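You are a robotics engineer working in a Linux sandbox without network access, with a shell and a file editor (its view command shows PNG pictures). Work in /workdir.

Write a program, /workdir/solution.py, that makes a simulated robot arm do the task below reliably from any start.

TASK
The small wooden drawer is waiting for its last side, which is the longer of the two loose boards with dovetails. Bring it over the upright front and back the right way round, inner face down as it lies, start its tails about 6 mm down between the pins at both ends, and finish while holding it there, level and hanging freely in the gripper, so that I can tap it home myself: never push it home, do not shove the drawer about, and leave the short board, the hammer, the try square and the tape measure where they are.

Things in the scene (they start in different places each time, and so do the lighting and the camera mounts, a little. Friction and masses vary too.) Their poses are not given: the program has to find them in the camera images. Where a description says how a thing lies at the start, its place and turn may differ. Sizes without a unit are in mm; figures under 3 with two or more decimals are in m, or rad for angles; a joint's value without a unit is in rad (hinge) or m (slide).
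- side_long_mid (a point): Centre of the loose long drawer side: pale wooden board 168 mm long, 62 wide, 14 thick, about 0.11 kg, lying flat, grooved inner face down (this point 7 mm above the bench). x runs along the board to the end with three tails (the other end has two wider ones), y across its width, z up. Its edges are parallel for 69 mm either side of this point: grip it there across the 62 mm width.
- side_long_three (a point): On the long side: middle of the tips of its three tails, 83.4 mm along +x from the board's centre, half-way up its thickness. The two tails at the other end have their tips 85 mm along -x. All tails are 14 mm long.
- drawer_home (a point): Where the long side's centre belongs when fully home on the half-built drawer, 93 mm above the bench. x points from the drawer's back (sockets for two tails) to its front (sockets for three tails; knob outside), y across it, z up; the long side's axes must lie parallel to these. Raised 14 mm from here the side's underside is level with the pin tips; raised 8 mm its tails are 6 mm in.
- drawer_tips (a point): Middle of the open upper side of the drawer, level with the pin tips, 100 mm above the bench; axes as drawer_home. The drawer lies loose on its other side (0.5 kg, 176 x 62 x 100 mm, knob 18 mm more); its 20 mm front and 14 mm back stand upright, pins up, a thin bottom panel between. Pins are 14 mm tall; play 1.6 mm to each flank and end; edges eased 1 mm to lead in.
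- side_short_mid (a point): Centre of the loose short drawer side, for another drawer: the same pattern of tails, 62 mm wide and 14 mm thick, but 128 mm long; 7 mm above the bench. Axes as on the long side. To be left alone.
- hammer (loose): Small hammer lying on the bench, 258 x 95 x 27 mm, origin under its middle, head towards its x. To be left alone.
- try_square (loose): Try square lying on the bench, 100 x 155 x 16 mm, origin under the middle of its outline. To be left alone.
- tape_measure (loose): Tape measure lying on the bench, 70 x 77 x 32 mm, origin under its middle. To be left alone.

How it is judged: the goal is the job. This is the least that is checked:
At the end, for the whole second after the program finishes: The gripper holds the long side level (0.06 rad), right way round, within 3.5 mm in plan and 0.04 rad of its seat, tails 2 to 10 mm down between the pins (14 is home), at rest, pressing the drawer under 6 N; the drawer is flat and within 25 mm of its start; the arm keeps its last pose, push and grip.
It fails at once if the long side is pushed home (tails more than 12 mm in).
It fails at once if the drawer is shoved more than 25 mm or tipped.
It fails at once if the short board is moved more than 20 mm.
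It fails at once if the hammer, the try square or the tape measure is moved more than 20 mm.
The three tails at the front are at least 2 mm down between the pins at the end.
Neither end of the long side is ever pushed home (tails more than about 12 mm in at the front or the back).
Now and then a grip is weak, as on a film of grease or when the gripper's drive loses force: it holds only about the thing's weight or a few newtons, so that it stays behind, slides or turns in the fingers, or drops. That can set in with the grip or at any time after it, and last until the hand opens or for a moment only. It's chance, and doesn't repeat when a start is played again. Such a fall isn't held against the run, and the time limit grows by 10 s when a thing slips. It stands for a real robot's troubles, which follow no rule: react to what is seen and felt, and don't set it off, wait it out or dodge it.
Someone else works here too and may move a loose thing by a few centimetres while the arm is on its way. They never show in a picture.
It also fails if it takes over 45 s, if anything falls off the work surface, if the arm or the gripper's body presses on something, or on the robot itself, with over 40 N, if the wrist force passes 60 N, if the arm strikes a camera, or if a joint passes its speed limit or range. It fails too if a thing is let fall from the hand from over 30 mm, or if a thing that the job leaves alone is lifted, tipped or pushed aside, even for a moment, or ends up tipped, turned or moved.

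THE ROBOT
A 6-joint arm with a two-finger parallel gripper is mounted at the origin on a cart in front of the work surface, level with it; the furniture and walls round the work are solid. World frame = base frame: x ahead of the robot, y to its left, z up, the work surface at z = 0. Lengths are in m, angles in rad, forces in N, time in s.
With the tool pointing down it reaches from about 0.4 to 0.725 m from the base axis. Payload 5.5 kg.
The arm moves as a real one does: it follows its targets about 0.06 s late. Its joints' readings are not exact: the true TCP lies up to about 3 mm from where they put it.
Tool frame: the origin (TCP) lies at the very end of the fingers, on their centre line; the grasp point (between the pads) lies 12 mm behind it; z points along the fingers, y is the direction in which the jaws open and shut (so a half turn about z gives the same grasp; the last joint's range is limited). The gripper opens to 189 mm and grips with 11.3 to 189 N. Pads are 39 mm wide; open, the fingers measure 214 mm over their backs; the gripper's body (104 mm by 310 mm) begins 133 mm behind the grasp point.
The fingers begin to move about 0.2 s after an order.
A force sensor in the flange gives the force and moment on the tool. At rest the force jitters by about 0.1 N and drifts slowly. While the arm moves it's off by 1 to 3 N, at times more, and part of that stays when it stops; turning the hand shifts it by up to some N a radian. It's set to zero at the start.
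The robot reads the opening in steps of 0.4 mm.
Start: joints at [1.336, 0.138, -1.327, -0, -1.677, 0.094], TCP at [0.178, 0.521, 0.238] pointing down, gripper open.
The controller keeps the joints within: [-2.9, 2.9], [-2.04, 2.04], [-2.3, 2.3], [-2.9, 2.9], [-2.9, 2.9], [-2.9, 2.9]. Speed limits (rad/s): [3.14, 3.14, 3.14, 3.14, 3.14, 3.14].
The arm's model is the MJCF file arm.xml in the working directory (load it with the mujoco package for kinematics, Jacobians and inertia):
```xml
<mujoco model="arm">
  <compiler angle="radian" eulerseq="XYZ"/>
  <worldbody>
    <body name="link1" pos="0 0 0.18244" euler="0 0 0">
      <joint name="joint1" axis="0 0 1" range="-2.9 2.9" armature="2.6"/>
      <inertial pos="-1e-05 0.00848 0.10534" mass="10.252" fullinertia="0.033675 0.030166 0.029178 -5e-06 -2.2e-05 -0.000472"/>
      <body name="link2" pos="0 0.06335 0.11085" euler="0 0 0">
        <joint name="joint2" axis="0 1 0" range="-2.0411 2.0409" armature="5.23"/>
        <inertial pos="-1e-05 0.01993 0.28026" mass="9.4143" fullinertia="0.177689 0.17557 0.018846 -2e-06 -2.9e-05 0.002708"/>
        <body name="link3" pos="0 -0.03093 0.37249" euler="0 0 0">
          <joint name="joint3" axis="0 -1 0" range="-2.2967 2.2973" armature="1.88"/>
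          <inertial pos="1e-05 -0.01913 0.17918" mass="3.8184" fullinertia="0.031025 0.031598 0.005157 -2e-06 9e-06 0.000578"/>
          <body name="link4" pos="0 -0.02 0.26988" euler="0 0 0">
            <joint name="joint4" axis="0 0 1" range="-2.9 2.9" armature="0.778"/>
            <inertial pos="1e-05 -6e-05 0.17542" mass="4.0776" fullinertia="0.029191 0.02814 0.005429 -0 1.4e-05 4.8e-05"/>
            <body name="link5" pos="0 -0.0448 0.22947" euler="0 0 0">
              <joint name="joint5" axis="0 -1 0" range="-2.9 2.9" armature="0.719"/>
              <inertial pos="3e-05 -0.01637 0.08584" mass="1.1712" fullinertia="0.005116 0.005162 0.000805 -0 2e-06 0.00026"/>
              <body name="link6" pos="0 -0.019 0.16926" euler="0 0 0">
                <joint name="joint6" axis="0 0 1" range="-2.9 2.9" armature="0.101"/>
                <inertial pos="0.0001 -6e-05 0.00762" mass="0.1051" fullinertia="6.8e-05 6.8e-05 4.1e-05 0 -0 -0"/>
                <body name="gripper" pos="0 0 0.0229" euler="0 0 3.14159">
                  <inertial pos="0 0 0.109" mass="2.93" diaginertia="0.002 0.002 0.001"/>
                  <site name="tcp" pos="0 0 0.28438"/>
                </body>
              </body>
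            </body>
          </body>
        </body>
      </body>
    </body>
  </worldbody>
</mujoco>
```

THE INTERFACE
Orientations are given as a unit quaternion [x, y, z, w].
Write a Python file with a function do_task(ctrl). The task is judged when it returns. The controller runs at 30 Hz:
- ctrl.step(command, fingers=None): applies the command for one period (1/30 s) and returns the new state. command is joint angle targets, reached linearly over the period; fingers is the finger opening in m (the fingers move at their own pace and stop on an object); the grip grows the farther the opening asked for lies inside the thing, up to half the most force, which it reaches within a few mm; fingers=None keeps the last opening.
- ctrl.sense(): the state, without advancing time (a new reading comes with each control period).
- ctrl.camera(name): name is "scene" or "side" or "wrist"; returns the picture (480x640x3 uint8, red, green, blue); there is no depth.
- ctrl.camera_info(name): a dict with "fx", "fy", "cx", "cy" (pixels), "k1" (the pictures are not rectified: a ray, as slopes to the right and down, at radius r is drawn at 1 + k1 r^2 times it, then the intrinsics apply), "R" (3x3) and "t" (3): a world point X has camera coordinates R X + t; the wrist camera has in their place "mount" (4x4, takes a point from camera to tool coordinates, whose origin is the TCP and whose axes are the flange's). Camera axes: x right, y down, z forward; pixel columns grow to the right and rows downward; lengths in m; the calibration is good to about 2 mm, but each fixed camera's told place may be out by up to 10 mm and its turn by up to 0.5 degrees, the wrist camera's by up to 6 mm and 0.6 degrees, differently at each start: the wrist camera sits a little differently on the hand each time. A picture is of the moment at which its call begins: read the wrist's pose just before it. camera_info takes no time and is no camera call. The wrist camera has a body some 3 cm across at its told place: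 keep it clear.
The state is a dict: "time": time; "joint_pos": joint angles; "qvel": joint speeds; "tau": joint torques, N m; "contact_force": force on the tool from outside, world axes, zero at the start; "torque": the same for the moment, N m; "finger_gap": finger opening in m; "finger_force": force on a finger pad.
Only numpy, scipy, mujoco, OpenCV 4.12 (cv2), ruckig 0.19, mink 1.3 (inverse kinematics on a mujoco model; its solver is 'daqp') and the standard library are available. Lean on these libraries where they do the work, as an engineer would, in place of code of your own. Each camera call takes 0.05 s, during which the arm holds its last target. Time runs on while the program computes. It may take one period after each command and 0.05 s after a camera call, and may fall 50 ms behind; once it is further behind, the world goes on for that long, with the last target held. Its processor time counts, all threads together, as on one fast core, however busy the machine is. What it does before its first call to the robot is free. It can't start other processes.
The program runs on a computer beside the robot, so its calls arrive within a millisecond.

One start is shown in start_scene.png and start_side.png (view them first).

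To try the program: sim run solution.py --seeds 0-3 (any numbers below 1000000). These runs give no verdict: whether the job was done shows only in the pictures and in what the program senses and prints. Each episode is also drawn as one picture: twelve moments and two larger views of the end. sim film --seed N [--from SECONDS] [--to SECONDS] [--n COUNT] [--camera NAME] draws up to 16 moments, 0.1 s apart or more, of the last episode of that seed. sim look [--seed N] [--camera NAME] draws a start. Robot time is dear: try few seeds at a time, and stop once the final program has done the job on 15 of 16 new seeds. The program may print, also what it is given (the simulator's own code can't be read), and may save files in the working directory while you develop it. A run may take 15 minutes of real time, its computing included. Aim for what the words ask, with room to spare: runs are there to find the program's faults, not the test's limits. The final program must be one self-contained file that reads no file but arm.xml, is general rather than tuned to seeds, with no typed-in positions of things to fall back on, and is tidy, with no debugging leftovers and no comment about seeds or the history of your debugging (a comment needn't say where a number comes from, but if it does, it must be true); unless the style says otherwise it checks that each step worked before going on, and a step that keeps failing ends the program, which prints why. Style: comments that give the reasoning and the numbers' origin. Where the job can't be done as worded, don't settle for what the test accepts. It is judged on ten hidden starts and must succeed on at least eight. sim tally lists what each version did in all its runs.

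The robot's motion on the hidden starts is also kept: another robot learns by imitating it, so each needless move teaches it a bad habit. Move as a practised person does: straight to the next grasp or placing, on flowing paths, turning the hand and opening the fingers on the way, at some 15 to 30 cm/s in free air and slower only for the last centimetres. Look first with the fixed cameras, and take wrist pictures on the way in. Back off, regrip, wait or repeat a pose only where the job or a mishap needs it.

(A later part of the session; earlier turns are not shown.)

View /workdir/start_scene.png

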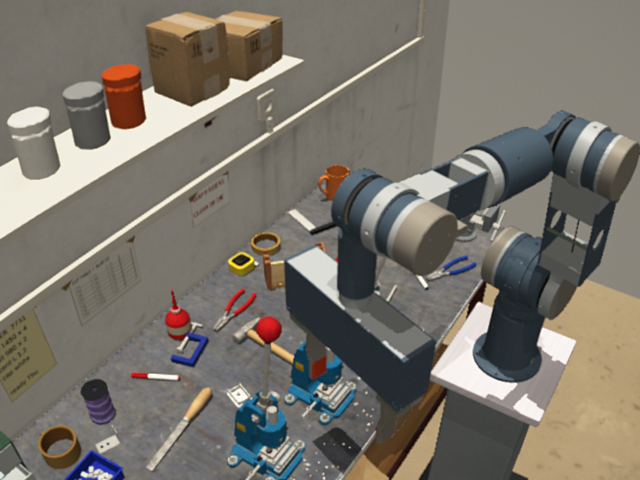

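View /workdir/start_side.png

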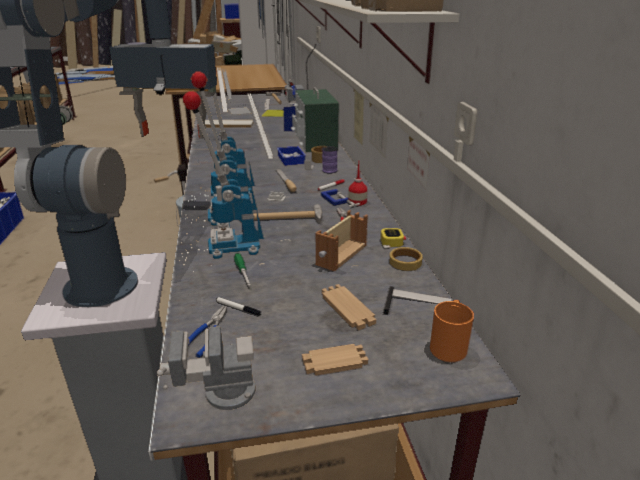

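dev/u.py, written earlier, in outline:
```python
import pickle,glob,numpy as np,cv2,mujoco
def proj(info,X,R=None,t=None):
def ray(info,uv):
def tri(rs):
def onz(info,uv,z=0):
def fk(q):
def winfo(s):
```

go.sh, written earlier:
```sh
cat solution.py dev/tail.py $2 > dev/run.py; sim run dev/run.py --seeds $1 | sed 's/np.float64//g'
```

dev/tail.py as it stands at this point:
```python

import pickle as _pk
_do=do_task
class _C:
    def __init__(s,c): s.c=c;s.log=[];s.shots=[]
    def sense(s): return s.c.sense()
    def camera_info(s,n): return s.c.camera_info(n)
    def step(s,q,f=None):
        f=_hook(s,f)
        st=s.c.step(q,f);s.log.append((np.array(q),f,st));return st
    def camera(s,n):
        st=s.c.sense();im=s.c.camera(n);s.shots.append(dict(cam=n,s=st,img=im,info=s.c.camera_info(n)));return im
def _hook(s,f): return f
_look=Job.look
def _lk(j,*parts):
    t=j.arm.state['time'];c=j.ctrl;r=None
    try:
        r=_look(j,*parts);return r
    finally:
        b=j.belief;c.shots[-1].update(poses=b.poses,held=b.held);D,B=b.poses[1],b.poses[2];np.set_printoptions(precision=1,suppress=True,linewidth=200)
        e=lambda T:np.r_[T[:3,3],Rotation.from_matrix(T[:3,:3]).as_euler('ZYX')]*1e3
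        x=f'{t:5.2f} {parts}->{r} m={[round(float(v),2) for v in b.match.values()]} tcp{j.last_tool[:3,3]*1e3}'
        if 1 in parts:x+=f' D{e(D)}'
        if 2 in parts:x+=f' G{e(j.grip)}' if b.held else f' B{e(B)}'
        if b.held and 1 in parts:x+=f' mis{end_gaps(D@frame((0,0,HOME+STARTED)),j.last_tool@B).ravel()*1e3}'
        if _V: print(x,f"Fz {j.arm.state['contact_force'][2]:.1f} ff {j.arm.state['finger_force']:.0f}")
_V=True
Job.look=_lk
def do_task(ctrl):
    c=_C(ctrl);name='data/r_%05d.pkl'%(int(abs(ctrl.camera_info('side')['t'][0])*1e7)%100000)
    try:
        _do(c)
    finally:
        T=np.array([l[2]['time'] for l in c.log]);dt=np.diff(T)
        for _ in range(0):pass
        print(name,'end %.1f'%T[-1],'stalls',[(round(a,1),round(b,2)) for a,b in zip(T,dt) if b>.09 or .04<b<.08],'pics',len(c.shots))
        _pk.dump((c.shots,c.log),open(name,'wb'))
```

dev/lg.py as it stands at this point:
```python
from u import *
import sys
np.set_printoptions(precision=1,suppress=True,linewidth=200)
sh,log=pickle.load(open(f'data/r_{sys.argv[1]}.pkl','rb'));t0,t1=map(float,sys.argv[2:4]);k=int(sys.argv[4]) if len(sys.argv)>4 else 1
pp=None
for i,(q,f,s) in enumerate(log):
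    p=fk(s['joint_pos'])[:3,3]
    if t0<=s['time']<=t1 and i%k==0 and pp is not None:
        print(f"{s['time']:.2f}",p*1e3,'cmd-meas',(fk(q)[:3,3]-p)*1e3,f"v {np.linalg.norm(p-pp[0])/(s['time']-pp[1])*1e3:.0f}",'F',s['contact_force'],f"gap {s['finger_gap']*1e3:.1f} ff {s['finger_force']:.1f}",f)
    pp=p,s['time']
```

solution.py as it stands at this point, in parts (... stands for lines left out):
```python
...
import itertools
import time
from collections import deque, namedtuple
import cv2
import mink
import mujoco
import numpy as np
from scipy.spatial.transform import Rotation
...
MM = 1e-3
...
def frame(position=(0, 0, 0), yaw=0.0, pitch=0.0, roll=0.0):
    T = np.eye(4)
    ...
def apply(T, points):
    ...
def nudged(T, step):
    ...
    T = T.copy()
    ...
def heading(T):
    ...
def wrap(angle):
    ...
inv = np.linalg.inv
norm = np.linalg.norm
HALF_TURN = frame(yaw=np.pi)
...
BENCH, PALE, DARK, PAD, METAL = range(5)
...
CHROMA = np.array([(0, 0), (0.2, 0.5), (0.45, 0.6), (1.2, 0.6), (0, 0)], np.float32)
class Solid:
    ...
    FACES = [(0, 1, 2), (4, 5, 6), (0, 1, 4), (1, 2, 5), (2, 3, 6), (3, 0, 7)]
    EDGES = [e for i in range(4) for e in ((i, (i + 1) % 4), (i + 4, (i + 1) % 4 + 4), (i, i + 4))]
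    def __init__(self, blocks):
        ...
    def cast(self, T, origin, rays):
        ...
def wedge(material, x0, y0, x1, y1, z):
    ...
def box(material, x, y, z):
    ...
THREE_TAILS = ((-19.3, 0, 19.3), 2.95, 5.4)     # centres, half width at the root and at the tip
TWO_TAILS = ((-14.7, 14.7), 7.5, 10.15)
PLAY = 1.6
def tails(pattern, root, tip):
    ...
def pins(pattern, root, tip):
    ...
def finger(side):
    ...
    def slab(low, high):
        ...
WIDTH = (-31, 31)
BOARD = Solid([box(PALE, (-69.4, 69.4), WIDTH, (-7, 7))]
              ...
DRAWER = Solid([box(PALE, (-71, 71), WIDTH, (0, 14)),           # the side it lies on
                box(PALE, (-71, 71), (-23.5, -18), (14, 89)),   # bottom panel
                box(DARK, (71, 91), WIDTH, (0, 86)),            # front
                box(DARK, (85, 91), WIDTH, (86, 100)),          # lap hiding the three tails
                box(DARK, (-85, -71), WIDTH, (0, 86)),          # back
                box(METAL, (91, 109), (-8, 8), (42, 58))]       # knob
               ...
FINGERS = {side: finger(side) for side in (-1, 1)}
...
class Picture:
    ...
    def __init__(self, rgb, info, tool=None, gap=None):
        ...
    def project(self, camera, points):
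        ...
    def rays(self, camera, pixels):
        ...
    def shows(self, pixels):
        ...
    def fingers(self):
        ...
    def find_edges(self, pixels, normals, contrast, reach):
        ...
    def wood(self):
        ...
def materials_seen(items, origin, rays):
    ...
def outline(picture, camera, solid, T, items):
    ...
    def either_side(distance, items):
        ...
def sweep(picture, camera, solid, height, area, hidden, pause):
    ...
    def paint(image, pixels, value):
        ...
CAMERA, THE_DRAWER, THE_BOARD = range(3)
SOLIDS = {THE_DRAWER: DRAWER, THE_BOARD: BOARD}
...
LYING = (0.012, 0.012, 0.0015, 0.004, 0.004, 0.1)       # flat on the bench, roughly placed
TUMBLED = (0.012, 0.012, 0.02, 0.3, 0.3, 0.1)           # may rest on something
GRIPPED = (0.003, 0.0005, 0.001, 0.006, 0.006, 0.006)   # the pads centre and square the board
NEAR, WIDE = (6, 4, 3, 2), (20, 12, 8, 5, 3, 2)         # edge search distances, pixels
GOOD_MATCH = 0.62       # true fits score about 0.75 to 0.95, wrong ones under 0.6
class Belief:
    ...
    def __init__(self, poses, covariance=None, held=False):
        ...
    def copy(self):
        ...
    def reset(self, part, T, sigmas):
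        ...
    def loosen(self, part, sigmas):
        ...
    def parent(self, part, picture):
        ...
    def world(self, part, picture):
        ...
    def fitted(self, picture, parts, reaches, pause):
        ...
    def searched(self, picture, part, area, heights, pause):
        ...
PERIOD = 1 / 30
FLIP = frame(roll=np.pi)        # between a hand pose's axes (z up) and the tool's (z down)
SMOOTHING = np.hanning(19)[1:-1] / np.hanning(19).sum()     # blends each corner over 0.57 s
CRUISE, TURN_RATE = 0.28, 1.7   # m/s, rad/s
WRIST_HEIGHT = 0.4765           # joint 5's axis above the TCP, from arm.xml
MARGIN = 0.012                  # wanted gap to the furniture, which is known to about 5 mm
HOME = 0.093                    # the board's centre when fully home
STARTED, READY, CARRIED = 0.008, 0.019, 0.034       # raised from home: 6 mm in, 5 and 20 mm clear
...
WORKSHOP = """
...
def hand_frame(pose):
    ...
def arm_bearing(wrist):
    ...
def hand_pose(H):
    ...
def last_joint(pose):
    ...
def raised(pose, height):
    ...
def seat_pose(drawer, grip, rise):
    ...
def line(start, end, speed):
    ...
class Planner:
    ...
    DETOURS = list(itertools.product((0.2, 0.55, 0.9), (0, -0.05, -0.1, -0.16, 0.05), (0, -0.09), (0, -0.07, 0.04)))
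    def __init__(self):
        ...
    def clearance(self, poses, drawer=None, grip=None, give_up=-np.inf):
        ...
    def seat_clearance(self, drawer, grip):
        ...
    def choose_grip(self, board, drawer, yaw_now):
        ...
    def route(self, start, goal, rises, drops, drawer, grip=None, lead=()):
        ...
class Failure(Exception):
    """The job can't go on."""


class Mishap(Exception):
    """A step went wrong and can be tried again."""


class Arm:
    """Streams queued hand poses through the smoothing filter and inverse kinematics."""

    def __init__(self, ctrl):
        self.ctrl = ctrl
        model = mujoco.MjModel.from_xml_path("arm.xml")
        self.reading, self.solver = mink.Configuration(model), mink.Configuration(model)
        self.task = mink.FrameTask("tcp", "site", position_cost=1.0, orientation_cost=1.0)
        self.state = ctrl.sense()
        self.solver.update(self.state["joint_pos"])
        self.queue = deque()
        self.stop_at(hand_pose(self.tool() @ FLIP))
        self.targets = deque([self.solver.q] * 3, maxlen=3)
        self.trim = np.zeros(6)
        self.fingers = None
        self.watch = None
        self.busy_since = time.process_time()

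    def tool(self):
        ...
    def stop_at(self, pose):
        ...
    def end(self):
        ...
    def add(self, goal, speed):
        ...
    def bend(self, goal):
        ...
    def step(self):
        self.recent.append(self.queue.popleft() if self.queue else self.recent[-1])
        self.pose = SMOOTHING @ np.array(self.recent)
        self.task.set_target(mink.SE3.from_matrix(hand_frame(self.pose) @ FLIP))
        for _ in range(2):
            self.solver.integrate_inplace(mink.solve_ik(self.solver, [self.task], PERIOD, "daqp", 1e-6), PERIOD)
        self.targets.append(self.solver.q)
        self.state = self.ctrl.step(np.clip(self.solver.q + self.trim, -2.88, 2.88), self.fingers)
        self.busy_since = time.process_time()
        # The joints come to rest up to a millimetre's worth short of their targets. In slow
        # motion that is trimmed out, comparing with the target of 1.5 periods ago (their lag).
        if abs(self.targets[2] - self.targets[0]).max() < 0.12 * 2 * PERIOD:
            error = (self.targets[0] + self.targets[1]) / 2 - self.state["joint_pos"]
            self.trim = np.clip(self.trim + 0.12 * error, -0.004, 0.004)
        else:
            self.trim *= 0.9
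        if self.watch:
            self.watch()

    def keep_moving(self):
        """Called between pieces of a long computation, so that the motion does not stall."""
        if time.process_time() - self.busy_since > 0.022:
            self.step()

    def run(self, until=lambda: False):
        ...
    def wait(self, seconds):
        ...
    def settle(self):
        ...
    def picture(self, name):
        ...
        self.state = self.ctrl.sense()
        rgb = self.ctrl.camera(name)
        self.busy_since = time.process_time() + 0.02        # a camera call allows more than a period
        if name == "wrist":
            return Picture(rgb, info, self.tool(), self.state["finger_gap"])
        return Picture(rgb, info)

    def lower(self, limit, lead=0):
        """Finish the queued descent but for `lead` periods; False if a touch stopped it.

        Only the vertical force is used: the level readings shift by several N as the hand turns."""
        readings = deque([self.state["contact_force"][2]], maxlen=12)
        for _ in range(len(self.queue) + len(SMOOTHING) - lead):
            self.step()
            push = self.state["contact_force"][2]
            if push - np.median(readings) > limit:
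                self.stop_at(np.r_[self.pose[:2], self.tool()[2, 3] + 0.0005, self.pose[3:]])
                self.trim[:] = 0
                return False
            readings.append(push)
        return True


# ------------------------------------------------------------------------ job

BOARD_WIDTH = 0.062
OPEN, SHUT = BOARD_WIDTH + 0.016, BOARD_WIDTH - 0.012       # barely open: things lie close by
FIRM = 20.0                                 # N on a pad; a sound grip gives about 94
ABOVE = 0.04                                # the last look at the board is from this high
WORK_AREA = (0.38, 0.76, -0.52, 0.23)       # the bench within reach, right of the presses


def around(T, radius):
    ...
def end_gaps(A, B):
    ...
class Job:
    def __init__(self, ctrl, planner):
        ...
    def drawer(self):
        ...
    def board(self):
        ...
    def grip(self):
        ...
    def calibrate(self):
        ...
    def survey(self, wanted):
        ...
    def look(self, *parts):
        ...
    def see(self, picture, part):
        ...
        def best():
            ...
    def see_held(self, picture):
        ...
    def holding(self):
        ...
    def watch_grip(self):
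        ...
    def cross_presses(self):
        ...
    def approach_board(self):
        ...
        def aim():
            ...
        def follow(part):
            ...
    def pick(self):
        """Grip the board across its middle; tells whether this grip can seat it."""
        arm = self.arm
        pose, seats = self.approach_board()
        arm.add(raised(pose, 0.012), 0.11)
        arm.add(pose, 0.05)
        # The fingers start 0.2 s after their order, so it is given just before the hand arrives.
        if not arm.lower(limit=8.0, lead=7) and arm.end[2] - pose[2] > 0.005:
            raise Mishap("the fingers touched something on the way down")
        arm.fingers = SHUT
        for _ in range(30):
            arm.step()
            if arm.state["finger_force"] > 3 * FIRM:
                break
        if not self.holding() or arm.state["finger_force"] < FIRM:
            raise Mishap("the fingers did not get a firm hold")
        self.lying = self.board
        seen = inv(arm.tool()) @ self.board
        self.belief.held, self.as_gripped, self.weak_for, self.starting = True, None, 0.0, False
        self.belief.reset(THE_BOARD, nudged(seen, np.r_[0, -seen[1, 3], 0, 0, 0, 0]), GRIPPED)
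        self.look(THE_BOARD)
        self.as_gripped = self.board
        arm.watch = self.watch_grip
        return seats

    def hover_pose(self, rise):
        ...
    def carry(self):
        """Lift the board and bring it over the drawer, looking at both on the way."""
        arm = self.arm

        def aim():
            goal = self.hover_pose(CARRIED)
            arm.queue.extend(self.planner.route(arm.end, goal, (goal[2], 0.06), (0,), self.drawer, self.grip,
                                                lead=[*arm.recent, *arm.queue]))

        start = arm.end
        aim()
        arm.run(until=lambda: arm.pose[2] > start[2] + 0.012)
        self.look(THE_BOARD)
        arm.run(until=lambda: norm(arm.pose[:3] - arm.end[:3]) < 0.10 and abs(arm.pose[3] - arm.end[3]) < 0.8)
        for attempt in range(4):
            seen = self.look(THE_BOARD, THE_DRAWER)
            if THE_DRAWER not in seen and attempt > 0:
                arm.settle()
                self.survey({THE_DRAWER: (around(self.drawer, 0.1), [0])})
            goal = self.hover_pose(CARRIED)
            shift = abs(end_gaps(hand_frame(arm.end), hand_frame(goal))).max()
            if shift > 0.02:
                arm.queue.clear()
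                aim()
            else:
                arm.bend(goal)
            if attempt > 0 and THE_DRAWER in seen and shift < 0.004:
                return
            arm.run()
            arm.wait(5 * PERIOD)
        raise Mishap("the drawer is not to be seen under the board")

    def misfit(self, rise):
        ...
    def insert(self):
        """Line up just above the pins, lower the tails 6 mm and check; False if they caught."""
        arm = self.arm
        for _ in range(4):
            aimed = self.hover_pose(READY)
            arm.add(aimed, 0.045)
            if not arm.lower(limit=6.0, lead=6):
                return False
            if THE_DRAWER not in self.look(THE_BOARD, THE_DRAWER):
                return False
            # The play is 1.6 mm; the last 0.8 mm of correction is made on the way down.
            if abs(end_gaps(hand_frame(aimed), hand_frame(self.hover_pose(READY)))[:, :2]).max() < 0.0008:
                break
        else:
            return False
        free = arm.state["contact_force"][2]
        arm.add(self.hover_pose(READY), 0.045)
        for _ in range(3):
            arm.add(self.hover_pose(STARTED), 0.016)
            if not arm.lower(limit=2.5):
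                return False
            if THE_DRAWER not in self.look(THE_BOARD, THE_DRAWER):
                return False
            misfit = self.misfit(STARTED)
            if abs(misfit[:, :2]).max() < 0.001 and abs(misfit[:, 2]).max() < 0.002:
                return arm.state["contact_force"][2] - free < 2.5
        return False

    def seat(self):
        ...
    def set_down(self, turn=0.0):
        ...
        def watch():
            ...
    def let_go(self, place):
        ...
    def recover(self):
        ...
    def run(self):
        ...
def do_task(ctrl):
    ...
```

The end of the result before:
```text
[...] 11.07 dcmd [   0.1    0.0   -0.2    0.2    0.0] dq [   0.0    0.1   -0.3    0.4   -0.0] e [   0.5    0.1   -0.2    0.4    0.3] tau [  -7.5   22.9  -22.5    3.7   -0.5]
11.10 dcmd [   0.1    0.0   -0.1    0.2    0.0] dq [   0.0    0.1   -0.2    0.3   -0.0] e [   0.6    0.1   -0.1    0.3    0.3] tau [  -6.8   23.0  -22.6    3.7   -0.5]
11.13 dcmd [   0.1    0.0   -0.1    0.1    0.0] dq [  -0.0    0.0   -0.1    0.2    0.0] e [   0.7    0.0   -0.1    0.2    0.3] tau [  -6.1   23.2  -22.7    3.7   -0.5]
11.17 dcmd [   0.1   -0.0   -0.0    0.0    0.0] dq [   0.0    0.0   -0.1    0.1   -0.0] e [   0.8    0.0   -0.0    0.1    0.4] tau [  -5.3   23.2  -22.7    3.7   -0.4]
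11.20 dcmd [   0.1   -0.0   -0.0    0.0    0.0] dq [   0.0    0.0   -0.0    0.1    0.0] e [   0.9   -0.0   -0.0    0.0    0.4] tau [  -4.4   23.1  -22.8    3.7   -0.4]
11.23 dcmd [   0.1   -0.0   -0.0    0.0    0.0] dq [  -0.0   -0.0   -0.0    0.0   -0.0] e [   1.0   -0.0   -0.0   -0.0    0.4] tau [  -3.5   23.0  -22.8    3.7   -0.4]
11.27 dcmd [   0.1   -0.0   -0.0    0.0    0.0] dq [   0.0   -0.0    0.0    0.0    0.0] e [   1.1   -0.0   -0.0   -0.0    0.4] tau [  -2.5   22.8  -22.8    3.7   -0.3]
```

```bash
cd /workdir; cat > dev/id.py <<'E'
from u import *
import u
from scipy.signal import lfilter
np.set_printoptions(precision=3,suppress=True,linewidth=200)
def load(log):
    t=np.array([l[-1]['time'] for l in log]);c=np.array([l[0] for l in log]);q=np.array([l[-1]['joint_pos'] for l in log]);v=np.array([l[-1]['qvel'] for l in log]);tau=[]
    for l in log:
        u._d.qpos[:]=l[-1]['joint_pos'];u._d.qvel[:]=0;mujoco.mj_forward(u._m,u._d);tau.append(l[-1]['tau']-u._d.qfrc_bias)
    return t,c,q,v,np.array(tau)
D=[load(pickle.load(open(f,'rb'))[1]) for f in('data/r_71108.pkl','data/p1.pkl')]
M=np.zeros((6,6));u._d.qpos[:]=D[0][2][-1];mujoco.mj_forward(u._m,u._d)
for j in range(6): e=np.eye(6)[j];mujoco.mj_mulM(u._m,u._d,M[j],e)
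print(np.diag(M))
for j in range(6):
    best=[]
    for T in(.001,.01,.02,.03,.04,.047):
        A=[];b=[]
        for t,c,q,v,tau in D:
            tt=np.arange(0,t[-1]+.002,.001);kt=np.c_[t-1/30+1e-6,t].ravel();kc=np.c_[np.r_[c[0,j],c[:-1,j]],c[:,j]].ravel()
            r=np.interp(tt-(.047-T),kt,kc);a=np.exp(-.001/T);r=lfilter([1-a],[1,-a],r-r[0])+r[0]
            e=np.interp(t,tt,r)-q[:,j];I=np.interp(t,tt,np.cumsum(r)*.001);de=np.interp(t,tt,np.gradient(r,.001));dde=np.interp(t,tt,np.gradient(np.gradient(r,.001),.001))
            for k in range(2,len(t)):
                if abs(q[k,j]-q[k-2,j])<4e-5:
                    A.append([e[k]-e[k-1],I[k]-I[k-1]-(q[k,j]+q[k-1,j])/2*(t[k]-t[k-1]),de[k]-de[k-1]]);b.append(tau[k,j]-tau[k-1,j])
        A=np.array(A);b=np.array(b);x=np.linalg.lstsq(A,b,rcond=None)[0];best.append((np.std(A@x-b).round(3),T,x,np.std(b).round(2),len(b)))
    t,c,q,v,tau=D[0];m=(abs(v[:,j])>.01)&(abs(v[:,j])<.08)
    print(j,min(best,key=lambda a:a[0]),'F',np.median(tau[m&(v[:,j]>0),j]) if m.any() else 0,np.median(tau[m&(v[:,j]<0),j]) if m.any() else 0, np.percentile(D[1][4][:,j],[1,99]))
E
python dev/id.py 2>/dev/null
```

```text
[5.395 9.613 4.379 1.077 1.004 0.102]
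0 (np.float64(0.211), 0.04, array([4739.278, 9295.135,  341.354]), np.float64(1.29), 468) F 13.982705101610895 -11.17310694262768 [-30.773  17.944]
1 (np.float64(0.336), 0.03, array([8744.102, 5473.154,  624.353]), np.float64(4.55), 397) F 24.784639008098168 -21.925249429506962 [-39.247  32.375]
2 (np.float64(0.34), 0.03, array([5095.891, 4392.341,  239.621]), np.float64(3.57), 404) F 27.18925368309736 -22.901341248381918 [-34.541  33.921]
3 (np.float64(0.085), 0.03, array([1305.466, 3792.312,  143.185]), np.float64(0.16), 992) F 6.393732263185624 -6.548225438729414 [-5.349  7.458]
4 (np.float64(0.051), 0.04, array([1440.689,  677.458,   43.471]), np.float64(0.48), 462) F 3.780828885050914 -4.363377270800867 [-5.7    5.792]
5 (np.float64(0.015), 0.03, array([376.718, 614.77 ,   8.155]), np.float64(0.11), 233) F 0.6661922221876186 -0.6576949678225286 [-1.789  2.125]
```

```bash
cd /workdir; cat > dev/id2.py <<'E'
exec(open('dev/id.py').read().split('M=np.zeros')[0])
for j in range(6):
    best=[]
    for T in(.005,.015,.025,.035,.045):
      for L in (.044,.046,.048,.05):
        if L<T: continue
        A=[];b=[]
        for t,c,q,v,tau in D:
            tt=np.arange(0,t[-1]+.002,.0005);kt=np.c_[t-1/30+1e-6,t].ravel();kc=np.c_[np.r_[c[0,j],c[:-1,j]],c[:,j]].ravel()
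            r=np.interp(tt-(L-T),kt,kc);a=np.exp(-.0005/T);r=lfilter([1-a],[1,-a],r-r[0])+r[0]
            e=np.interp(t,tt,r)-q[:,j];de=np.interp(t,tt,np.gradient(r,.0005))
            I=np.r_[0,np.cumsum((e[1:]+e[:-1])/2*np.diff(t))];X=np.c_[e,I,de,v[:,j]];n=6
            for k in range(n,len(t)):
                if abs(v[k-n:k+1,j]).max()<.1 and t[k]-t[k-n]<n/30+.01:
                    A.append(X[k]-X[k-n]);b.append(tau[k,j]-tau[k-n,j])
        A=np.array(A);b=np.array(b);x=np.linalg.lstsq(A,b,rcond=None)[0];best.append((np.std(A@x-b).round(3),T,L,x,np.std(b).round(2),len(b),x[1]/x[0]))
    for r in sorted(best,key=lambda a:a[0])[:2]:print(j,*r)
E
python dev/id2.py
```

```text
0 1.347 0.045 0.048 [4127.324 7085.55   253.253 -248.482] 3.1 582 1.7167419600373692
0 1.347 0.045 0.05 [4163.51  7284.932  263.426 -251.301] 3.1 582 1.7497091532327693
1 3.11 0.045 0.046 [ 8645.92  13889.918   651.613  -659.321] 12.73 483 1.6065287724393573
1 3.128 0.035 0.044 [ 8532.613 13896.323   659.08   -678.455] 12.73 483 1.6286127884710684
2 3.737 0.025 0.044 [4024.544 9997.488  269.414 -205.633] 12.16 496 2.4841291881838314
2 3.74 0.035 0.044 [4051.042 9912.16   261.574 -200.493] 12.16 496 2.446817142438577
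3 0.452 0.005 0.044 [1207.734 3076.083   36.823  -37.322] 0.74 878 2.5469867160673667
3 0.452 0.015 0.044 [1202.11  3100.377   41.89   -39.067] 0.74 878 2.5791130820843904
4 0.502 0.045 0.046 [1278.186  863.002   41.119  -32.163] 1.58 525 0.6751770181828192
4 0.504 0.045 0.048 [1283.247  874.121   43.403  -32.098] 1.58 525 0.681179135045301
5 0.108 0.045 0.048 [347.303 357.466   2.518  -1.479] 0.23 375 1.0292609073025218
5 0.108 0.045 0.05 [348.32  372.002   3.436  -1.745] 0.23 375 1.0679896108461733
```

```bash
cd /workdir; cat > dev/js.py <<'E'
exec(open('dev/id.py').read().split('M=np.zeros')[0])
t,c,q,v,tau=D[0]
KP=np.array([4500,8700,4500,1250,1350,360.]);KD=np.array([260,650,250,40,42,4.]);F=np.array([10.8,23,22.7,5,3.7,.6]);M=np.array([5.4,9.6,4.4,1.08,1,.102]);B=np.array([12,12,14,4,3,.4])
def sim(ref,ratio,comp=None,Fs=1,Ks=1,k0=0):
    x=q[k0].copy();w=np.zeros(6);I=tau[k0].copy();r=ref[k0].copy();prev=ref[k0];out=[];st=dict(d=np.zeros(6),h=[ref[k0]]*3);T=I;dt=1/30/33;buf=[r.copy()]*12;F_=F*Fs
    for k in range(k0+1,len(ref)):
        cmd=comp(st,ref[k],x,w,T) if comp else ref[k]
        for n in range(33+(50 if t[k]-t[k-1]>.07 else 0)):
            hold=(50 if t[k]-t[k-1]>.07 else 0);u_=prev+(cmd-prev)*max(0,n+1-hold)/33;buf.append(u_);rd=(buf.pop(0)-r)/.035;r+=rd*dt
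            I=np.clip(I+ratio*KP*(r-x)*dt,-1.05*F_,1.05*F_);T=Ks*KP*(r-x)+KD*(rd-w)+I
            wn=w+(T-B*w)*dt/M;w=np.sign(wn)*np.maximum(abs(wn)-F_*dt/M,0);x=x+w*dt
        prev=cmd;out.append(x)
    return np.array(out)
def mk(al,be):
    def comp(st,ref,x,w,T):
        h=st['h'];servo=.58*h[-2]+.42*h[-3]-x
        want=ref-x;s=np.sign(want)
        short=np.maximum(F-s*T,0)*s/KP*(s*w<.01)*np.clip((abs(want)-1e-4)/4e-4,0,1)
        st['d']=np.clip(al*servo+be*short,-2*F/KP,2*F/KP)
        h.append(ref+st['d']);return ref+st['d']
    return comp
if __name__=='__main__':
  k0=np.searchsorted(t,6.0)
  for ratio in(2,3.5,5): print(ratio,(abs(sim(c,ratio,k0=k0)-q[k0+1:]).max(0)*1e3))
  ideal=(.58*c[k0:-1]+.42*c[k0-1:-2]);ok=np.diff(t[k0:])<.05;ok[1:]&=ok[:-1];ok[1:]&=ok[:-1].copy();ok[1:]&=ok[:-1].copy()
  for al,be in((0,0),(.5,.6),(.7,.7),(.7,.9),(.8,.8),(.6,1),(.85,.6)):
    for kw in(dict(ratio=3.5),dict(ratio=5,Fs=.8,Ks=1.15),dict(ratio=2,Fs=1.2)):
        e=(sim(c,comp=mk(al,be),k0=k0,**kw)-ideal)*1e3;late=t[k0+1:]>10.2
        print(al,be,kw,'max',abs(e[ok]).max(0).round(1),'late',abs(e[ok&late]).max(0).round(2))
E
python dev/js.py
```

```text
2 [1.973 3.2   9.12  3.035 4.452 5.068]
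3.5 [1.938 4.094 9.382 4.719 4.982 5.101]
5 [1.903 4.667 9.486 5.3   5.112 5.124]
0 0 {'ratio': 3.5} max [1.8 3.8 8.8 3.9 4.9 2.5] late [1.8  0.6  0.93 2.97 0.34 0.28]
0 0 {'ratio': 5, 'Fs': 0.8, 'Ks': 1.15} max [1.4 2.7 5.9 2.8 3.3 2.8] late [1.37 0.64 0.24 2.18 0.13 0.28]
0 0 {'ratio': 2, 'Fs': 1.2} max [2.5 4.8 9.8 4.8 6.3 2.5] late [2.51 0.32 3.08 2.5  0.93 0.25]
0.5 0.6 {'ratio': 3.5} max [2.2 2.2 6.6 1.6 3.3 1.8] late [1.01 1.42 1.06 1.26 0.09 0.26]
0.5 0.6 {'ratio': 5, 'Fs': 0.8, 'Ks': 1.15} max [1.5 1.3 4.1 0.8 2.8 2. ] late [0.62 0.9  1.19 0.37 0.22 0.25]
0.5 0.6 {'ratio': 2, 'Fs': 1.2} max [1.9 3.2 7.5 2.  4.3 1.5] late [1.19 1.09 0.98 2.05 0.39 0.26]
0.7 0.7 {'ratio': 3.5} max [2.1 1.6 6.  1.  3.4 1.9] late [0.75 1.28 2.3  0.28 0.03 0.22]
0.7 0.7 {'ratio': 5, 'Fs': 0.8, 'Ks': 1.15} max [1.6 1.  3.7 0.5 3.6 2.4] late [0.48 0.63 1.22 0.34 0.24 0.28]
0.7 0.7 {'ratio': 2, 'Fs': 1.2} max [2.2 2.4 7.3 1.8 3.9 1.8] late [1.08 1.36 1.03 1.45 0.16 0.22]
0.7 0.9 {'ratio': 3.5} max [2.1 1.4 5.8 0.9 3.4 1.9] late [0.71 1.09 1.9  0.28 0.03 0.22]
0.7 0.9 {'ratio': 5, 'Fs': 0.8, 'Ks': 1.15} max [1.6 0.8 3.5 0.5 3.6 2.4] late [0.42 0.53 0.96 0.43 0.19 0.26]
0.7 0.9 {'ratio': 2, 'Fs': 1.2} max [2.2 2.2 7.3 1.7 3.7 1.8] late [1.03 1.33 1.08 1.38 0.16 0.22]
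0.8 0.8 {'ratio': 3.5} max [2.1 1.3 5.7 0.9 3.8 2.1] late [0.63 1.1  2.03 0.41 0.04 0.33]
0.8 0.8 {'ratio': 5, 'Fs': 0.8, 'Ks': 1.15} max [1.6 0.8 3.4 0.6 4.  2.6] late [0.44 0.58 1.09 0.52 0.27 0.28]
0.8 0.8 {'ratio': 2, 'Fs': 1.2} max [2.1 1.9 7.3 1.3 3.8 2. ] late [0.89 1.29 2.41 1.01 0.05 0.23]
0.6 1 {'ratio': 3.5} max [2.  1.7 6.  1.1 3.  1.7] late [0.79 1.01 1.91 0.48 0.05 0.24]
0.6 1 {'ratio': 5, 'Fs': 0.8, 'Ks': 1.15} max [1.6 0.9 3.6 0.5 3.2 2.1] late [0.44 0.58 1.07 0.38 0.21 0.26]
0.6 1 {'ratio': 2, 'Fs': 1.2} max [2.  2.6 7.3 2.1 3.7 1.6] late [1.21 1.24 0.84 1.67 0.27 0.24]
0.85 0.6 {'ratio': 3.5} max [2.1 1.4 5.6 1.  3.9 2.1] late [0.64 1.2  2.6  0.65 0.05 0.39]
0.85 0.6 {'ratio': 5, 'Fs': 0.8, 'Ks': 1.15} max [1.6 1.  3.6 0.8 4.  2.8] late [0.43 0.64 1.4  0.61 0.25 0.34]
0.85 0.6 {'ratio': 2, 'Fs': 1.2} max [2.1 2.  7.3 1.3 3.9 2. ] late [0.88 1.52 2.6  0.77 0.03 0.25]
```

```bash
cd /workdir; cat > dev/ed.py <<'E'
s=open('/workdir/solution.py').read()
def rep(a,b):
    global s
    assert s.count(a)==1,(s.count(a),a);s=s.replace(a,b)
def between(a,b,new):
    global s
    i=s.index(a);j=s.index(b,i);s=s[:i]+new+s[j:]
def save(): open('/workdir/solution.py','w').write(s)
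E
cd dev; python - <<'E'
from ed import *
rep('''class Arm:
    """Streams queued hand poses through the smoothing filter and inverse kinematics."""
''','''class Arm:
    """Streams queued hand poses through the smoothing filter and inverse kinematics."""

    # Fitted to logged joint torques: the servos' stiffness (N m/rad) and dry friction (N m).
    STIFFNESS = np.array([4500, 8700, 4500, 1250, 1350, 360])
    FRICTION = np.array([10.8, 23, 22.7, 5, 3.7, 0.6])
''')
rep('''        self.targets = deque([self.solver.q] * 3, maxlen=3)
        self.trim = np.zeros(6)
''','''        self.commands = deque([self.solver.q] * 3, maxlen=3)
''')
between("        self.targets.append(self.solver.q)","        if self.watch:",'''        self.commands.append(np.clip(self.solver.q + self.unstick(self.solver.q), -2.88, 2.88))
        self.state = self.ctrl.step(self.commands[-1], self.fingers)
        self.busy_since = time.process_time()
''')
rep('''    def keep_moving(self):''','''    def unstick(self, target):
        """A few mrad added to the joint targets against dry friction.

        A joint that reverses stands still until its torque has swung round, which would take the
        board up to 4 mm off its line. So a standing joint is asked for most of the torque it still
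        lacks, and a slow one for most of its servo's error, taken 1.4 periods back (their lag)."""
        angle, speed = self.state["joint_pos"], self.state["qvel"]
        self.reading.update(angle)
        gravity = np.zeros(6)
        mujoco.mj_rne(self.reading.model, self.reading.data, 0, gravity)
        way = np.sign(target - angle)
        lacking = np.maximum(self.FRICTION - way * (self.state["tau"] - gravity), 0)
        due = np.clip((abs(target - angle) - 0.0001) / 0.0004, 0, 1) * (way * speed < 0.01)
        error = 0.6 * self.commands[-2] + 0.4 * self.commands[-3] - angle
        extra = 0.8 * way * due * lacking / self.STIFFNESS + 0.7 * error * np.clip(2 - abs(speed) / 0.1, 0, 1)
        most = 2 * self.FRICTION / self.STIFFNESS
        return np.clip(extra, -most, most)

    def keep_moving(self):''')
between("    def lower(self","\n\n# ------------------------------------------------------------------------ job",'''    def lower(self, limit, short=0.0):
        """Follow the queued descent to within `short` of its end; False if a touch stopped it.

        Only the vertical force is used: the level readings shift by several N as the hand turns."""
        readings = deque([self.state["contact_force"][2]], maxlen=12)
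        while abs(self.pose - self.end)[:3].max() > short + 1e-5:
            self.step()
            push = self.state["contact_force"][2]
            if push - np.median(readings) > limit:
                self.stop_at(np.r_[self.pose[:2], self.tool()[2, 3] + 0.0005, self.pose[3:]])
                return False
            readings.append(push)
        return True
''')
rep('''        if not arm.lower(limit=8.0, lead=7) and arm.end[2] - pose[2] > 0.005:
            raise Mishap("the fingers touched something on the way down")
        arm.fingers = SHUT
''','''        if not arm.lower(limit=8.0, short=0.004):
            raise Mishap("the fingers touched something on the way down")
        arm.fingers = SHUT
        arm.lower(limit=8.0, short=0.0002)
''')
rep("arm.lower(limit=6.0, lead=6)","arm.lower(limit=6.0, short=0.007)")
rep("arm.pose[2] > start[2] + 0.012)","arm.pose[2] > start[2] + 0.05)")
rep("        free = arm.state[\"contact_force\"][2]\n        arm.add(self.hover_pose(READY), 0.045)\n","        free = arm.state[\"contact_force\"][2]\n        arm.add(self.hover_pose(READY), 0.045)\n")
save()
E
cd ..; python - <<'E'
s=open('dev/tail.py').read()
s=s.replace("_V=True","""_V=True
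_st=Arm.step
def _s(a):
    try:_st(a)
    finally:a.ctrl.refs.append(a.pose.copy())
Arm.step=_s""").replace("s.shots=[]","s.shots=[];s.refs=[]").replace("_pk.dump((c.shots,c.log),","_pk.dump(c.refs,open(name+'.ref','wb'));_pk.dump((c.shots,c.log),")
open('dev/tail.py','w').write(s)
s=open('dev/lg.py').read()
s=s.replace("pp=None","pp=None;R=np.array(pickle.load(open(f'data/r_{sys.argv[1]}.pkl.ref','rb')))").replace("'cmd-meas',(fk(q)[:3,3]-p)*1e3","'err',(p-(.6*R[i-1]+.4*R[i-2])[:3])*1e3")
open('dev/lg.py','w').write(s)
E
sh go.sh 1; python dev/lg.py 71108 6.2 7.3; python dev/lg.py 71108 9 12
```

```text
seed 1: ran (12.22 s)
  peaks (forces smoothed over 0.04 s; joint_speed as a share of its limit): {'wrist_N': 8.43, 'joint_speed': 0.44}
  printed:
     3.30 (1,)->[1] m=[0.95] tcp[444.   55.3 360.2] D[ 558.8   26.4   -0.5 -840.1    1.2    3.3] Fz 0.1 ff 0
     4.72 (2,)->[2] m=[0.95] tcp[ 566.7 -258.1  176. ] B[ 609.2 -360.5    7.6 2664.7   -1.     2. ] Fz 0.3 ff 0
     5.43 (2,)->[2] m=[0.95] tcp[ 611.6 -365.1   85.9] B[ 609.4 -360.7    7.9 2664.8   -2.3    0.4] Fz -2.4 ff 0
     6.55 (2,)->[2] m=[0.93] tcp[ 609.4 -360.7    3.9] G[   0.4    0.    -3.7 3140.1   -1.6   -0.5] Fz 0.1 ff 96
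     7.10 (2,)->[2] m=[0.93] tcp[ 608.1 -360.4   43.9] G[   0.4    0.    -3.6 3140.    -2.8   -1.5] Fz -2.2 ff 95
     8.72 (2, 1)->[2, 1] m=[0.9] tcp[543.3 -79.8 124.2] D[ 560.8   26.5   -0.4 -842.5    0.5    3.4] G[   0.6    0.    -3.7 3139.9   -3.4   -1.9] mis[  47.2 -136.    28.    87.2  -30.2   27. ] Fz -3.3 ff 94
     9.03 (2, 1)->[2, 1] m=[0.92] tcp[553.9 -15.  123.5] D[ 560.5   26.6   -0.3 -842.2    1.3    3.4] G[   0.4    0.    -3.7 3139.9   -4.7   -2.2] mis[ 23.2 -53.2  27.2  28.9 -10.8  26. ] Fz -1.6 ff 94
     9.58 (2, 1)->[2, 1] m=[0.97] tcp[562.1  26.1 117.2] D[ 560.8   26.4   -0.4 -842.2    0.4    3.6] G[   0.5    0.    -3.6 3139.7   -6.3   -2.4] mis[ 0.6  1.2 20.5  0.6  1.1 20.1] Fz 0.5 ff 94
    10.87 (2, 1)->[2, 1] m=[0.97] tcp[560.9  25.7  97. ] D[ 560.9   26.4   -0.6 -841.9   -0.3    3.7] G[   0.4    0.    -3.5 3139.5   -6.7   -2.8] mis[ 0.2 -0.1  0.1  0.2 -0.1  0.1] Fz -1.3 ff 94
    Holding the side with its tails 5.9 mm in at the front and 5.9 mm at the back.
    data/r_71108.pkl end 10.9 stalls [] pics 11
seed 1 drawn, picture: /workdir/pics/film_6_1.png
1 run
6.22 [ 609.5 -360.3   10.3] err [ 0.1  0.4 -0.1] v 54 F [-7.4  2.3  0.1] gap 78.0 ff 0.0 0.078
6.25 [ 609.5 -360.3    8.8] err [ 0.1  0.4 -0.1] v 46 F [-7.2  2.3  0. ] gap 78.0 ff 0.0 0.078
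6.28 [ 609.5 -360.3    7.5] err [ 0.2  0.4 -0.1] v 38 F [-7.2  1.8 -0.7] gap 78.0 ff 0.0 0.05
6.32 [ 609.5 -360.3    6.5] err [ 0.2  0.4 -0.1] v 31 F [-7.5  1.7 -0.8] gap 78.0 ff 0.0 0.05
6.35 [ 609.6 -360.4    5.7] err [ 0.2  0.3 -0. ] v 25 F [-7.1  2.3 -0.8] gap 78.0 ff 0.0 0.05
6.38 [ 609.5 -360.5    5. ] err [ 0.1  0.2 -0. ] v 20 F [-7.5  1.8 -0.5] gap 78.0 ff 0.0 0.05
6.42 [ 609.4 -360.6    4.5] err [ 0.1  0.1 -0. ] v 15 F [-7.3  1.7 -0.1] gap 78.0 ff 0.0 0.05
6.45 [ 609.4 -360.7    4.2] err [0. 0. 0.] v 10 F [-7.2  1.6 -0.3] gap 78.0 ff 0.0 0.05
6.48 [ 609.4 -360.7    4. ] err [ 0. -0.  0.] v 6 F [-7.1  1.7 -0.2] gap 74.4 ff 0.0 0.05
6.52 [ 609.4 -360.7    3.9] err [ 0. -0.  0.] v 3 F [-7.2  1.8  0. ] gap 67.9 ff 0.0 0.05
6.55 [ 609.4 -360.7    3.9] err [ 0. -0.  0.] v 1 F [-6.4  3.3  0.1] gap 61.7 ff 96.0 0.05
6.63 [ 609.4 -360.7    3.9] err [ 0. -0.  0.] v 0 F [-7.1  2.   0.5] gap 61.7 ff 94.5 0.05
6.67 [ 609.4 -360.7    3.9] err [ 0. -0.  0.] v 0 F [-7.2  1.8  0.9] gap 61.7 ff 94.5 0.05
6.70 [ 609.4 -360.7    3.9] err [ 0. -0. -0.] v 0 F [-7.1  1.8  0.4] gap 61.7 ff 94.5 0.05
6.73 [ 609.4 -360.7    3.9] err [ 0.  -0.  -0.3] v 0 F [-7.3  1.8  0.6] gap 61.7 ff 94.5 0.05
6.77 [ 609.4 -360.7    3.9] err [ 0.   0.  -0.8] v 1 F [-5.3  0.8 -0.1] gap 61.7 ff 94.5 0.05
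6.80 [ 608.8 -360.4    4. ] err [-0.5  0.3 -1.7] v 18 F [-6.3  1.8 -2.6] gap 61.7 ff 94.5 0.05
6.83 [ 607.9 -359.9    4.6] err [-1.5  0.8 -2.7] v 37 F [-7.6  2.2 -5.3] gap 61.7 ff 94.5 0.05
6.87 [ 607.2 -359.6    6.3] err [-2.2  1.1 -3.2] v 56 F [-8.3  3.1 -6.2] gap 61.7 ff 94.5 0.05
6.90 [ 607.4 -359.7    9.5] err [-2.   1.  -2.9] v 99 F [-8.3  2.2 -5.9] gap 61.7 ff 94.5 0.05
6.93 [ 608.2 -360.1   14.1] err [-1.2  0.6 -2.1] v 141 F [-7.8  1.6 -3.2] gap 61.7 ff 94.5 0.05
6.97 [ 608.8 -360.4   19.4] err [-0.6  0.3 -1.5] v 158 F [-7.2  1.8 -1.7] gap 61.7 ff 94.5 0.05
7.00 [ 608.9 -360.5   25. ] err [-0.4  0.2 -1.2] v 169 F [-6.8  1.6 -2.8] gap 61.7 ff 94.5 0.05
7.03 [ 608.7 -360.6   31. ] err [-0.7  0.1 -1.3] v 180 F [-6.7  1.3 -2.2] gap 61.7 ff 94.5 0.05
7.07 [ 608.3 -360.5   37.2] err [-1.   0.2 -1.6] v 188 F [-6.8  1.4 -2.8] gap 61.7 ff 94.5 0.05
7.10 [ 608.1 -360.4   43.9] err [-1.2  0.3 -1.9] v 199 F [-8.1  2.2 -2.2] gap 61.7 ff 94.5 0.05
7.18 [ 609.  -360.8   56.3] err [-0.4 -0.1  3.2] v 149 F [-6.6  1.5 -4.6] gap 61.7 ff 94.5 0.05
7.22 [ 608.8 -360.8   60.1] err [-0.5 -0.1 -0.3] v 115 F [-6.5  1.8 -5.8] gap 61.7 ff 94.5 0.05
7.25 [ 608.3 -360.5   65.3] err [-1.   0.2 -2.5] v 158 F [-7.2  1.3 -6.8] gap 61.7 ff 94.5 0.05
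7.28 [ 607.9 -360.3   72.1] err [-1.4  0.3 -3.1] v 203 F [-7.3  0.4 -4.5] gap 61.7 ff 94.5 0.05
9.00 [552.  -22.5 123.2] err [-0.4 -3.3  0.3] v 244 F [ 1.3  3.  -2.2] gap 61.7 ff 94.4 0.05
9.03 [553.9 -15.  123.5] err [ 0.2 -3.4  0.6] v 235 F [ 2.4  3.8 -1.6] gap 61.7 ff 94.5 0.05
9.12 [556.   -3.  123.5] err [1.  1.4 0.5] v 146 F [ 1.2 -2.4 -0.8] gap 61.7 ff 94.5 0.05
9.15 [556.4   0.7 123.5] err [ 0.2 -1.5  0.5] v 111 F [ 1.5  1.9 -0.6] gap 61.7 ff 94.5 0.05
9.18 [557.1   5.2 123.5] err [-0.2 -2.9  0.6] v 135 F [ 1.3  3.2 -0.8] gap 61.7 ff 94.5 0.05
9.22 [558.1   9.8 123.6] err [-0.1 -3.2  0.7] v 143 F [ 2.4  6.  -0.4] gap 61.7 ff 94.5 0.05
9.25 [559.2  13.9 123.6] err [ 0.1 -3.2  0.7] v 126 F [ 3.3  7.  -0.5] gap 61.7 ff 94.5 0.05
9.28 [560.   17.2 123.5] err [ 0.3 -3.   0.7] v 103 F [ 3.2  6.3 -0.7] gap 61.7 ff 94.5 0.05
9.32 [560.5  20.  123.3] err [ 0.3 -2.5  0.7] v 86 F [ 2.7  6.3 -1.3] gap 61.7 ff 94.5 0.05
9.35 [560.7  22.2 123. ] err [ 0.3 -1.8  0.7] v 67 F [ 2.2  5.3 -0.5] gap 61.7 ff 94.5 0.05
9.38 [560.6  23.9 122.5] err [ 0.  -1.1  0.6] v 53 F [ 1.8  5.8 -0.5] gap 61.7 ff 94.5 0.05
9.42 [560.3  25.1 121.8] err [-0.3 -0.5  0.5] v 40 F [ 1.6  6.2 -2. ] gap 61.7 ff 94.5 0.05
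9.45 [560.5  25.7 121.3] err [-0.2 -0.1  0.8] v 25 F [ 0.5  5.5 -1.6] gap 61.7 ff 94.5 0.05
9.48 [561.4  26.  120.9] err [0.7 0.1 1.3] v 30 F [ 1.5  5.1 -0.9] gap 61.7 ff 94.5 0.05
9.52 [562.1  26.1 120.1] err [1.5 0.2 1.6] v 33 F [ 2.7  4.9 -0.1] gap 61.7 ff 94.5 0.05
9.55 [562.3  26.1 118.8] err [1.7 0.2 1.5] v 38 F [3.1 5.3 0.1] gap 61.7 ff 94.5 0.05
9.58 [562.1  26.1 117.2] err [1.5 0.2 1.2] v 48 F [2.6 5.3 0.5] gap 61.7 ff 94.5 0.05
9.67 [560.4  26.3 113.6] err [-0.2  0.4 -1.1] v 48 F [ 1.8  4.6 -1.3] gap 61.7 ff 94.5 0.05
9.70 [560.1  26.3 112.6] err [-0.5  0.4 -0.8] v 30 F [ 1.6  4.3 -2. ] gap 61.7 ff 94.5 0.05
9.73 [560.2  26.4 112. ] err [-0.4  0.4 -0.3] v 20 F [ 2.  5. -0.] gap 61.7 ff 94.5 0.05
9.77 [560.4  26.4 111.1] err [-0.2  0.5 -0.1] v 26 F [ 2.3  4.9 -0.4] gap 61.7 ff 94.5 0.05
9.80 [560.6  26.4 110.3] err [-0.   0.5 -0. ] v 27 F [ 1.9  4.2 -0.5] gap 61.7 ff 94.5 0.05
9.83 [560.6  26.4 109.4] err [ 0.   0.5 -0.1] v 24 F [ 2.2  4.4 -1.1] gap 61.7 ff 94.5 0.05
9.87 [560.6  26.4 108.7] err [-0.1  0.5 -0.1] v 21 F [ 2.1  4.4 -1.5] gap 61.7 ff 94.5 0.05
9.90 [560.5  26.4 108.2] err [-0.1  0.5 -0.2] v 17 F [ 1.6  5.  -1.5] gap 61.7 ff 94.5 0.05
9.93 [560.5  26.2 107.7] err [-0.2  0.3 -0.2] v 14 F [ 2.   5.  -1.4] gap 61.7 ff 94.5 0.05
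9.97 [560.6  26.1 107.4] err [-0.1  0.2 -0.1] v 12 F [ 1.6  4.4 -1.7] gap 61.7 ff 94.5 0.05
10.00 [560.7  25.9 107. ] err [-0.1  0.1 -0.1] v 10 F [ 2.   4.6 -1.4] gap 61.7 ff 94.5 0.05
10.03 [560.8  25.9 106.7] err [-0.  0. -0.] v 10 F [ 2.   4.5 -1.1] gap 61.7 ff 94.5 0.05
10.07 [560.8  25.8 106.4] err [ 0.  -0.1 -0. ] v 11 F [ 2.2  4.7 -1.1] gap 61.7 ff 94.5 0.05
10.10 [560.9  25.7 106. ] err [ 0.  -0.1  0. ] v 12 F [ 2.2  4.6 -1.2] gap 61.7 ff 94.5 0.05
10.13 [560.9  25.7 105.5] err [ 0.  -0.1  0. ] v 14 F [ 2.   4.5 -0.7] gap 61.7 ff 94.5 0.05
10.17 [560.9  25.7 105. ] err [ 0.  -0.2  0. ] v 15 F [ 2.   4.7 -0.4] gap 61.7 ff 94.5 0.05
10.20 [560.9  25.7 104.5] err [ 0.  -0.2  0. ] v 16 F [ 2.3  4.5 -0.5] gap 61.7 ff 94.5 0.05
10.23 [560.9  25.7 104. ] err [-0.  -0.2 -0. ] v 16 F [ 2.1  4.5 -0.6] gap 61.7 ff 94.5 0.05
10.27 [560.9  25.7 103.4] err [-0.  -0.2 -0. ] v 16 F [ 2.4  4.4 -1. ] gap 61.7 ff 94.5 0.05
10.30 [560.9  25.7 102.9] err [ 0.  -0.2 -0. ] v 16 F [ 2.5  4.3 -1.1] gap 61.7 ff 94.5 0.05
10.33 [560.9  25.6 102.4] err [ 0.  -0.2 -0. ] v 16 F [ 2.3  4.5 -1.2] gap 61.7 ff 94.5 0.05
10.37 [560.9  25.7 101.9] err [ 0.  -0.2 -0. ] v 16 F [ 2.1  4.5 -1. ] gap 61.7 ff 94.5 0.05
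10.40 [560.9  25.7 101.4] err [ 0.  -0.2  0. ] v 15 F [ 2.3  4.8 -1.1] gap 61.7 ff 94.5 0.05
10.43 [560.9  25.7 100.8] err [ 0.  -0.2  0. ] v 16 F [ 2.2  4.6 -0.4] gap 61.7 ff 94.5 0.05
10.47 [560.9  25.7 100.3] err [ 0.  -0.2  0. ] v 15 F [ 2.2  4.6 -1. ] gap 61.7 ff 94.5 0.05
10.50 [560.9  25.7  99.8] err [ 0.  -0.2  0. ] v 16 F [ 2.3  4.7 -0.9] gap 61.7 ff 94.5 0.05
10.53 [560.9  25.6  99.3] err [ 0.  -0.2  0. ] v 15 F [ 2.3  4.6 -1.4] gap 61.7 ff 94.5 0.05
10.57 [560.9  25.7  98.9] err [ 0.  -0.2  0. ] v 14 F [ 2.1  4.8 -1.5] gap 61.7 ff 94.5 0.05
10.60 [560.9  25.7  98.4] err [ 0.  -0.2 -0. ] v 13 F [ 2.6  4.6 -1.3] gap 61.7 ff 94.5 0.05
10.63 [560.9  25.7  98.1] err [ 0.  -0.2 -0. ] v 11 F [ 2.3  4.7 -1.6] gap 61.7 ff 94.5 0.05
10.67 [560.9  25.7  97.8] err [ 0.  -0.2 -0. ] v 10 F [ 2.   4.8 -1.1] gap 61.7 ff 94.5 0.05
10.70 [560.9  25.6  97.5] err [ 0.  -0.2  0. ] v 7 F [ 2.1  4.6 -1. ] gap 61.7 ff 94.5 0.05
10.73 [560.9  25.7  97.3] err [ 0.  -0.2  0. ] v 6 F [ 2.1  4.6 -1.3] gap 61.7 ff 94.5 0.05
10.77 [560.9  25.6  97.2] err [ 0.  -0.2  0. ] v 4 F [ 2.2  4.5 -1.3] gap 61.7 ff 94.5 0.05
10.80 [560.9  25.6  97.1] err [ 0.  -0.2  0. ] v 3 F [ 1.9  4.6 -1.3] gap 61.7 ff 94.5 0.05
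10.83 [560.9  25.7  97. ] err [ 0.  -0.2  0. ] v 2 F [ 2.2  4.5 -1.4] gap 61.7 ff 94.5 0.05
10.87 [560.9  25.7  97. ] err [ 0.  -0.2  0. ] v 1 F [ 2.   4.7 -1.3] gap 61.7 ff 94.5 0.05
```

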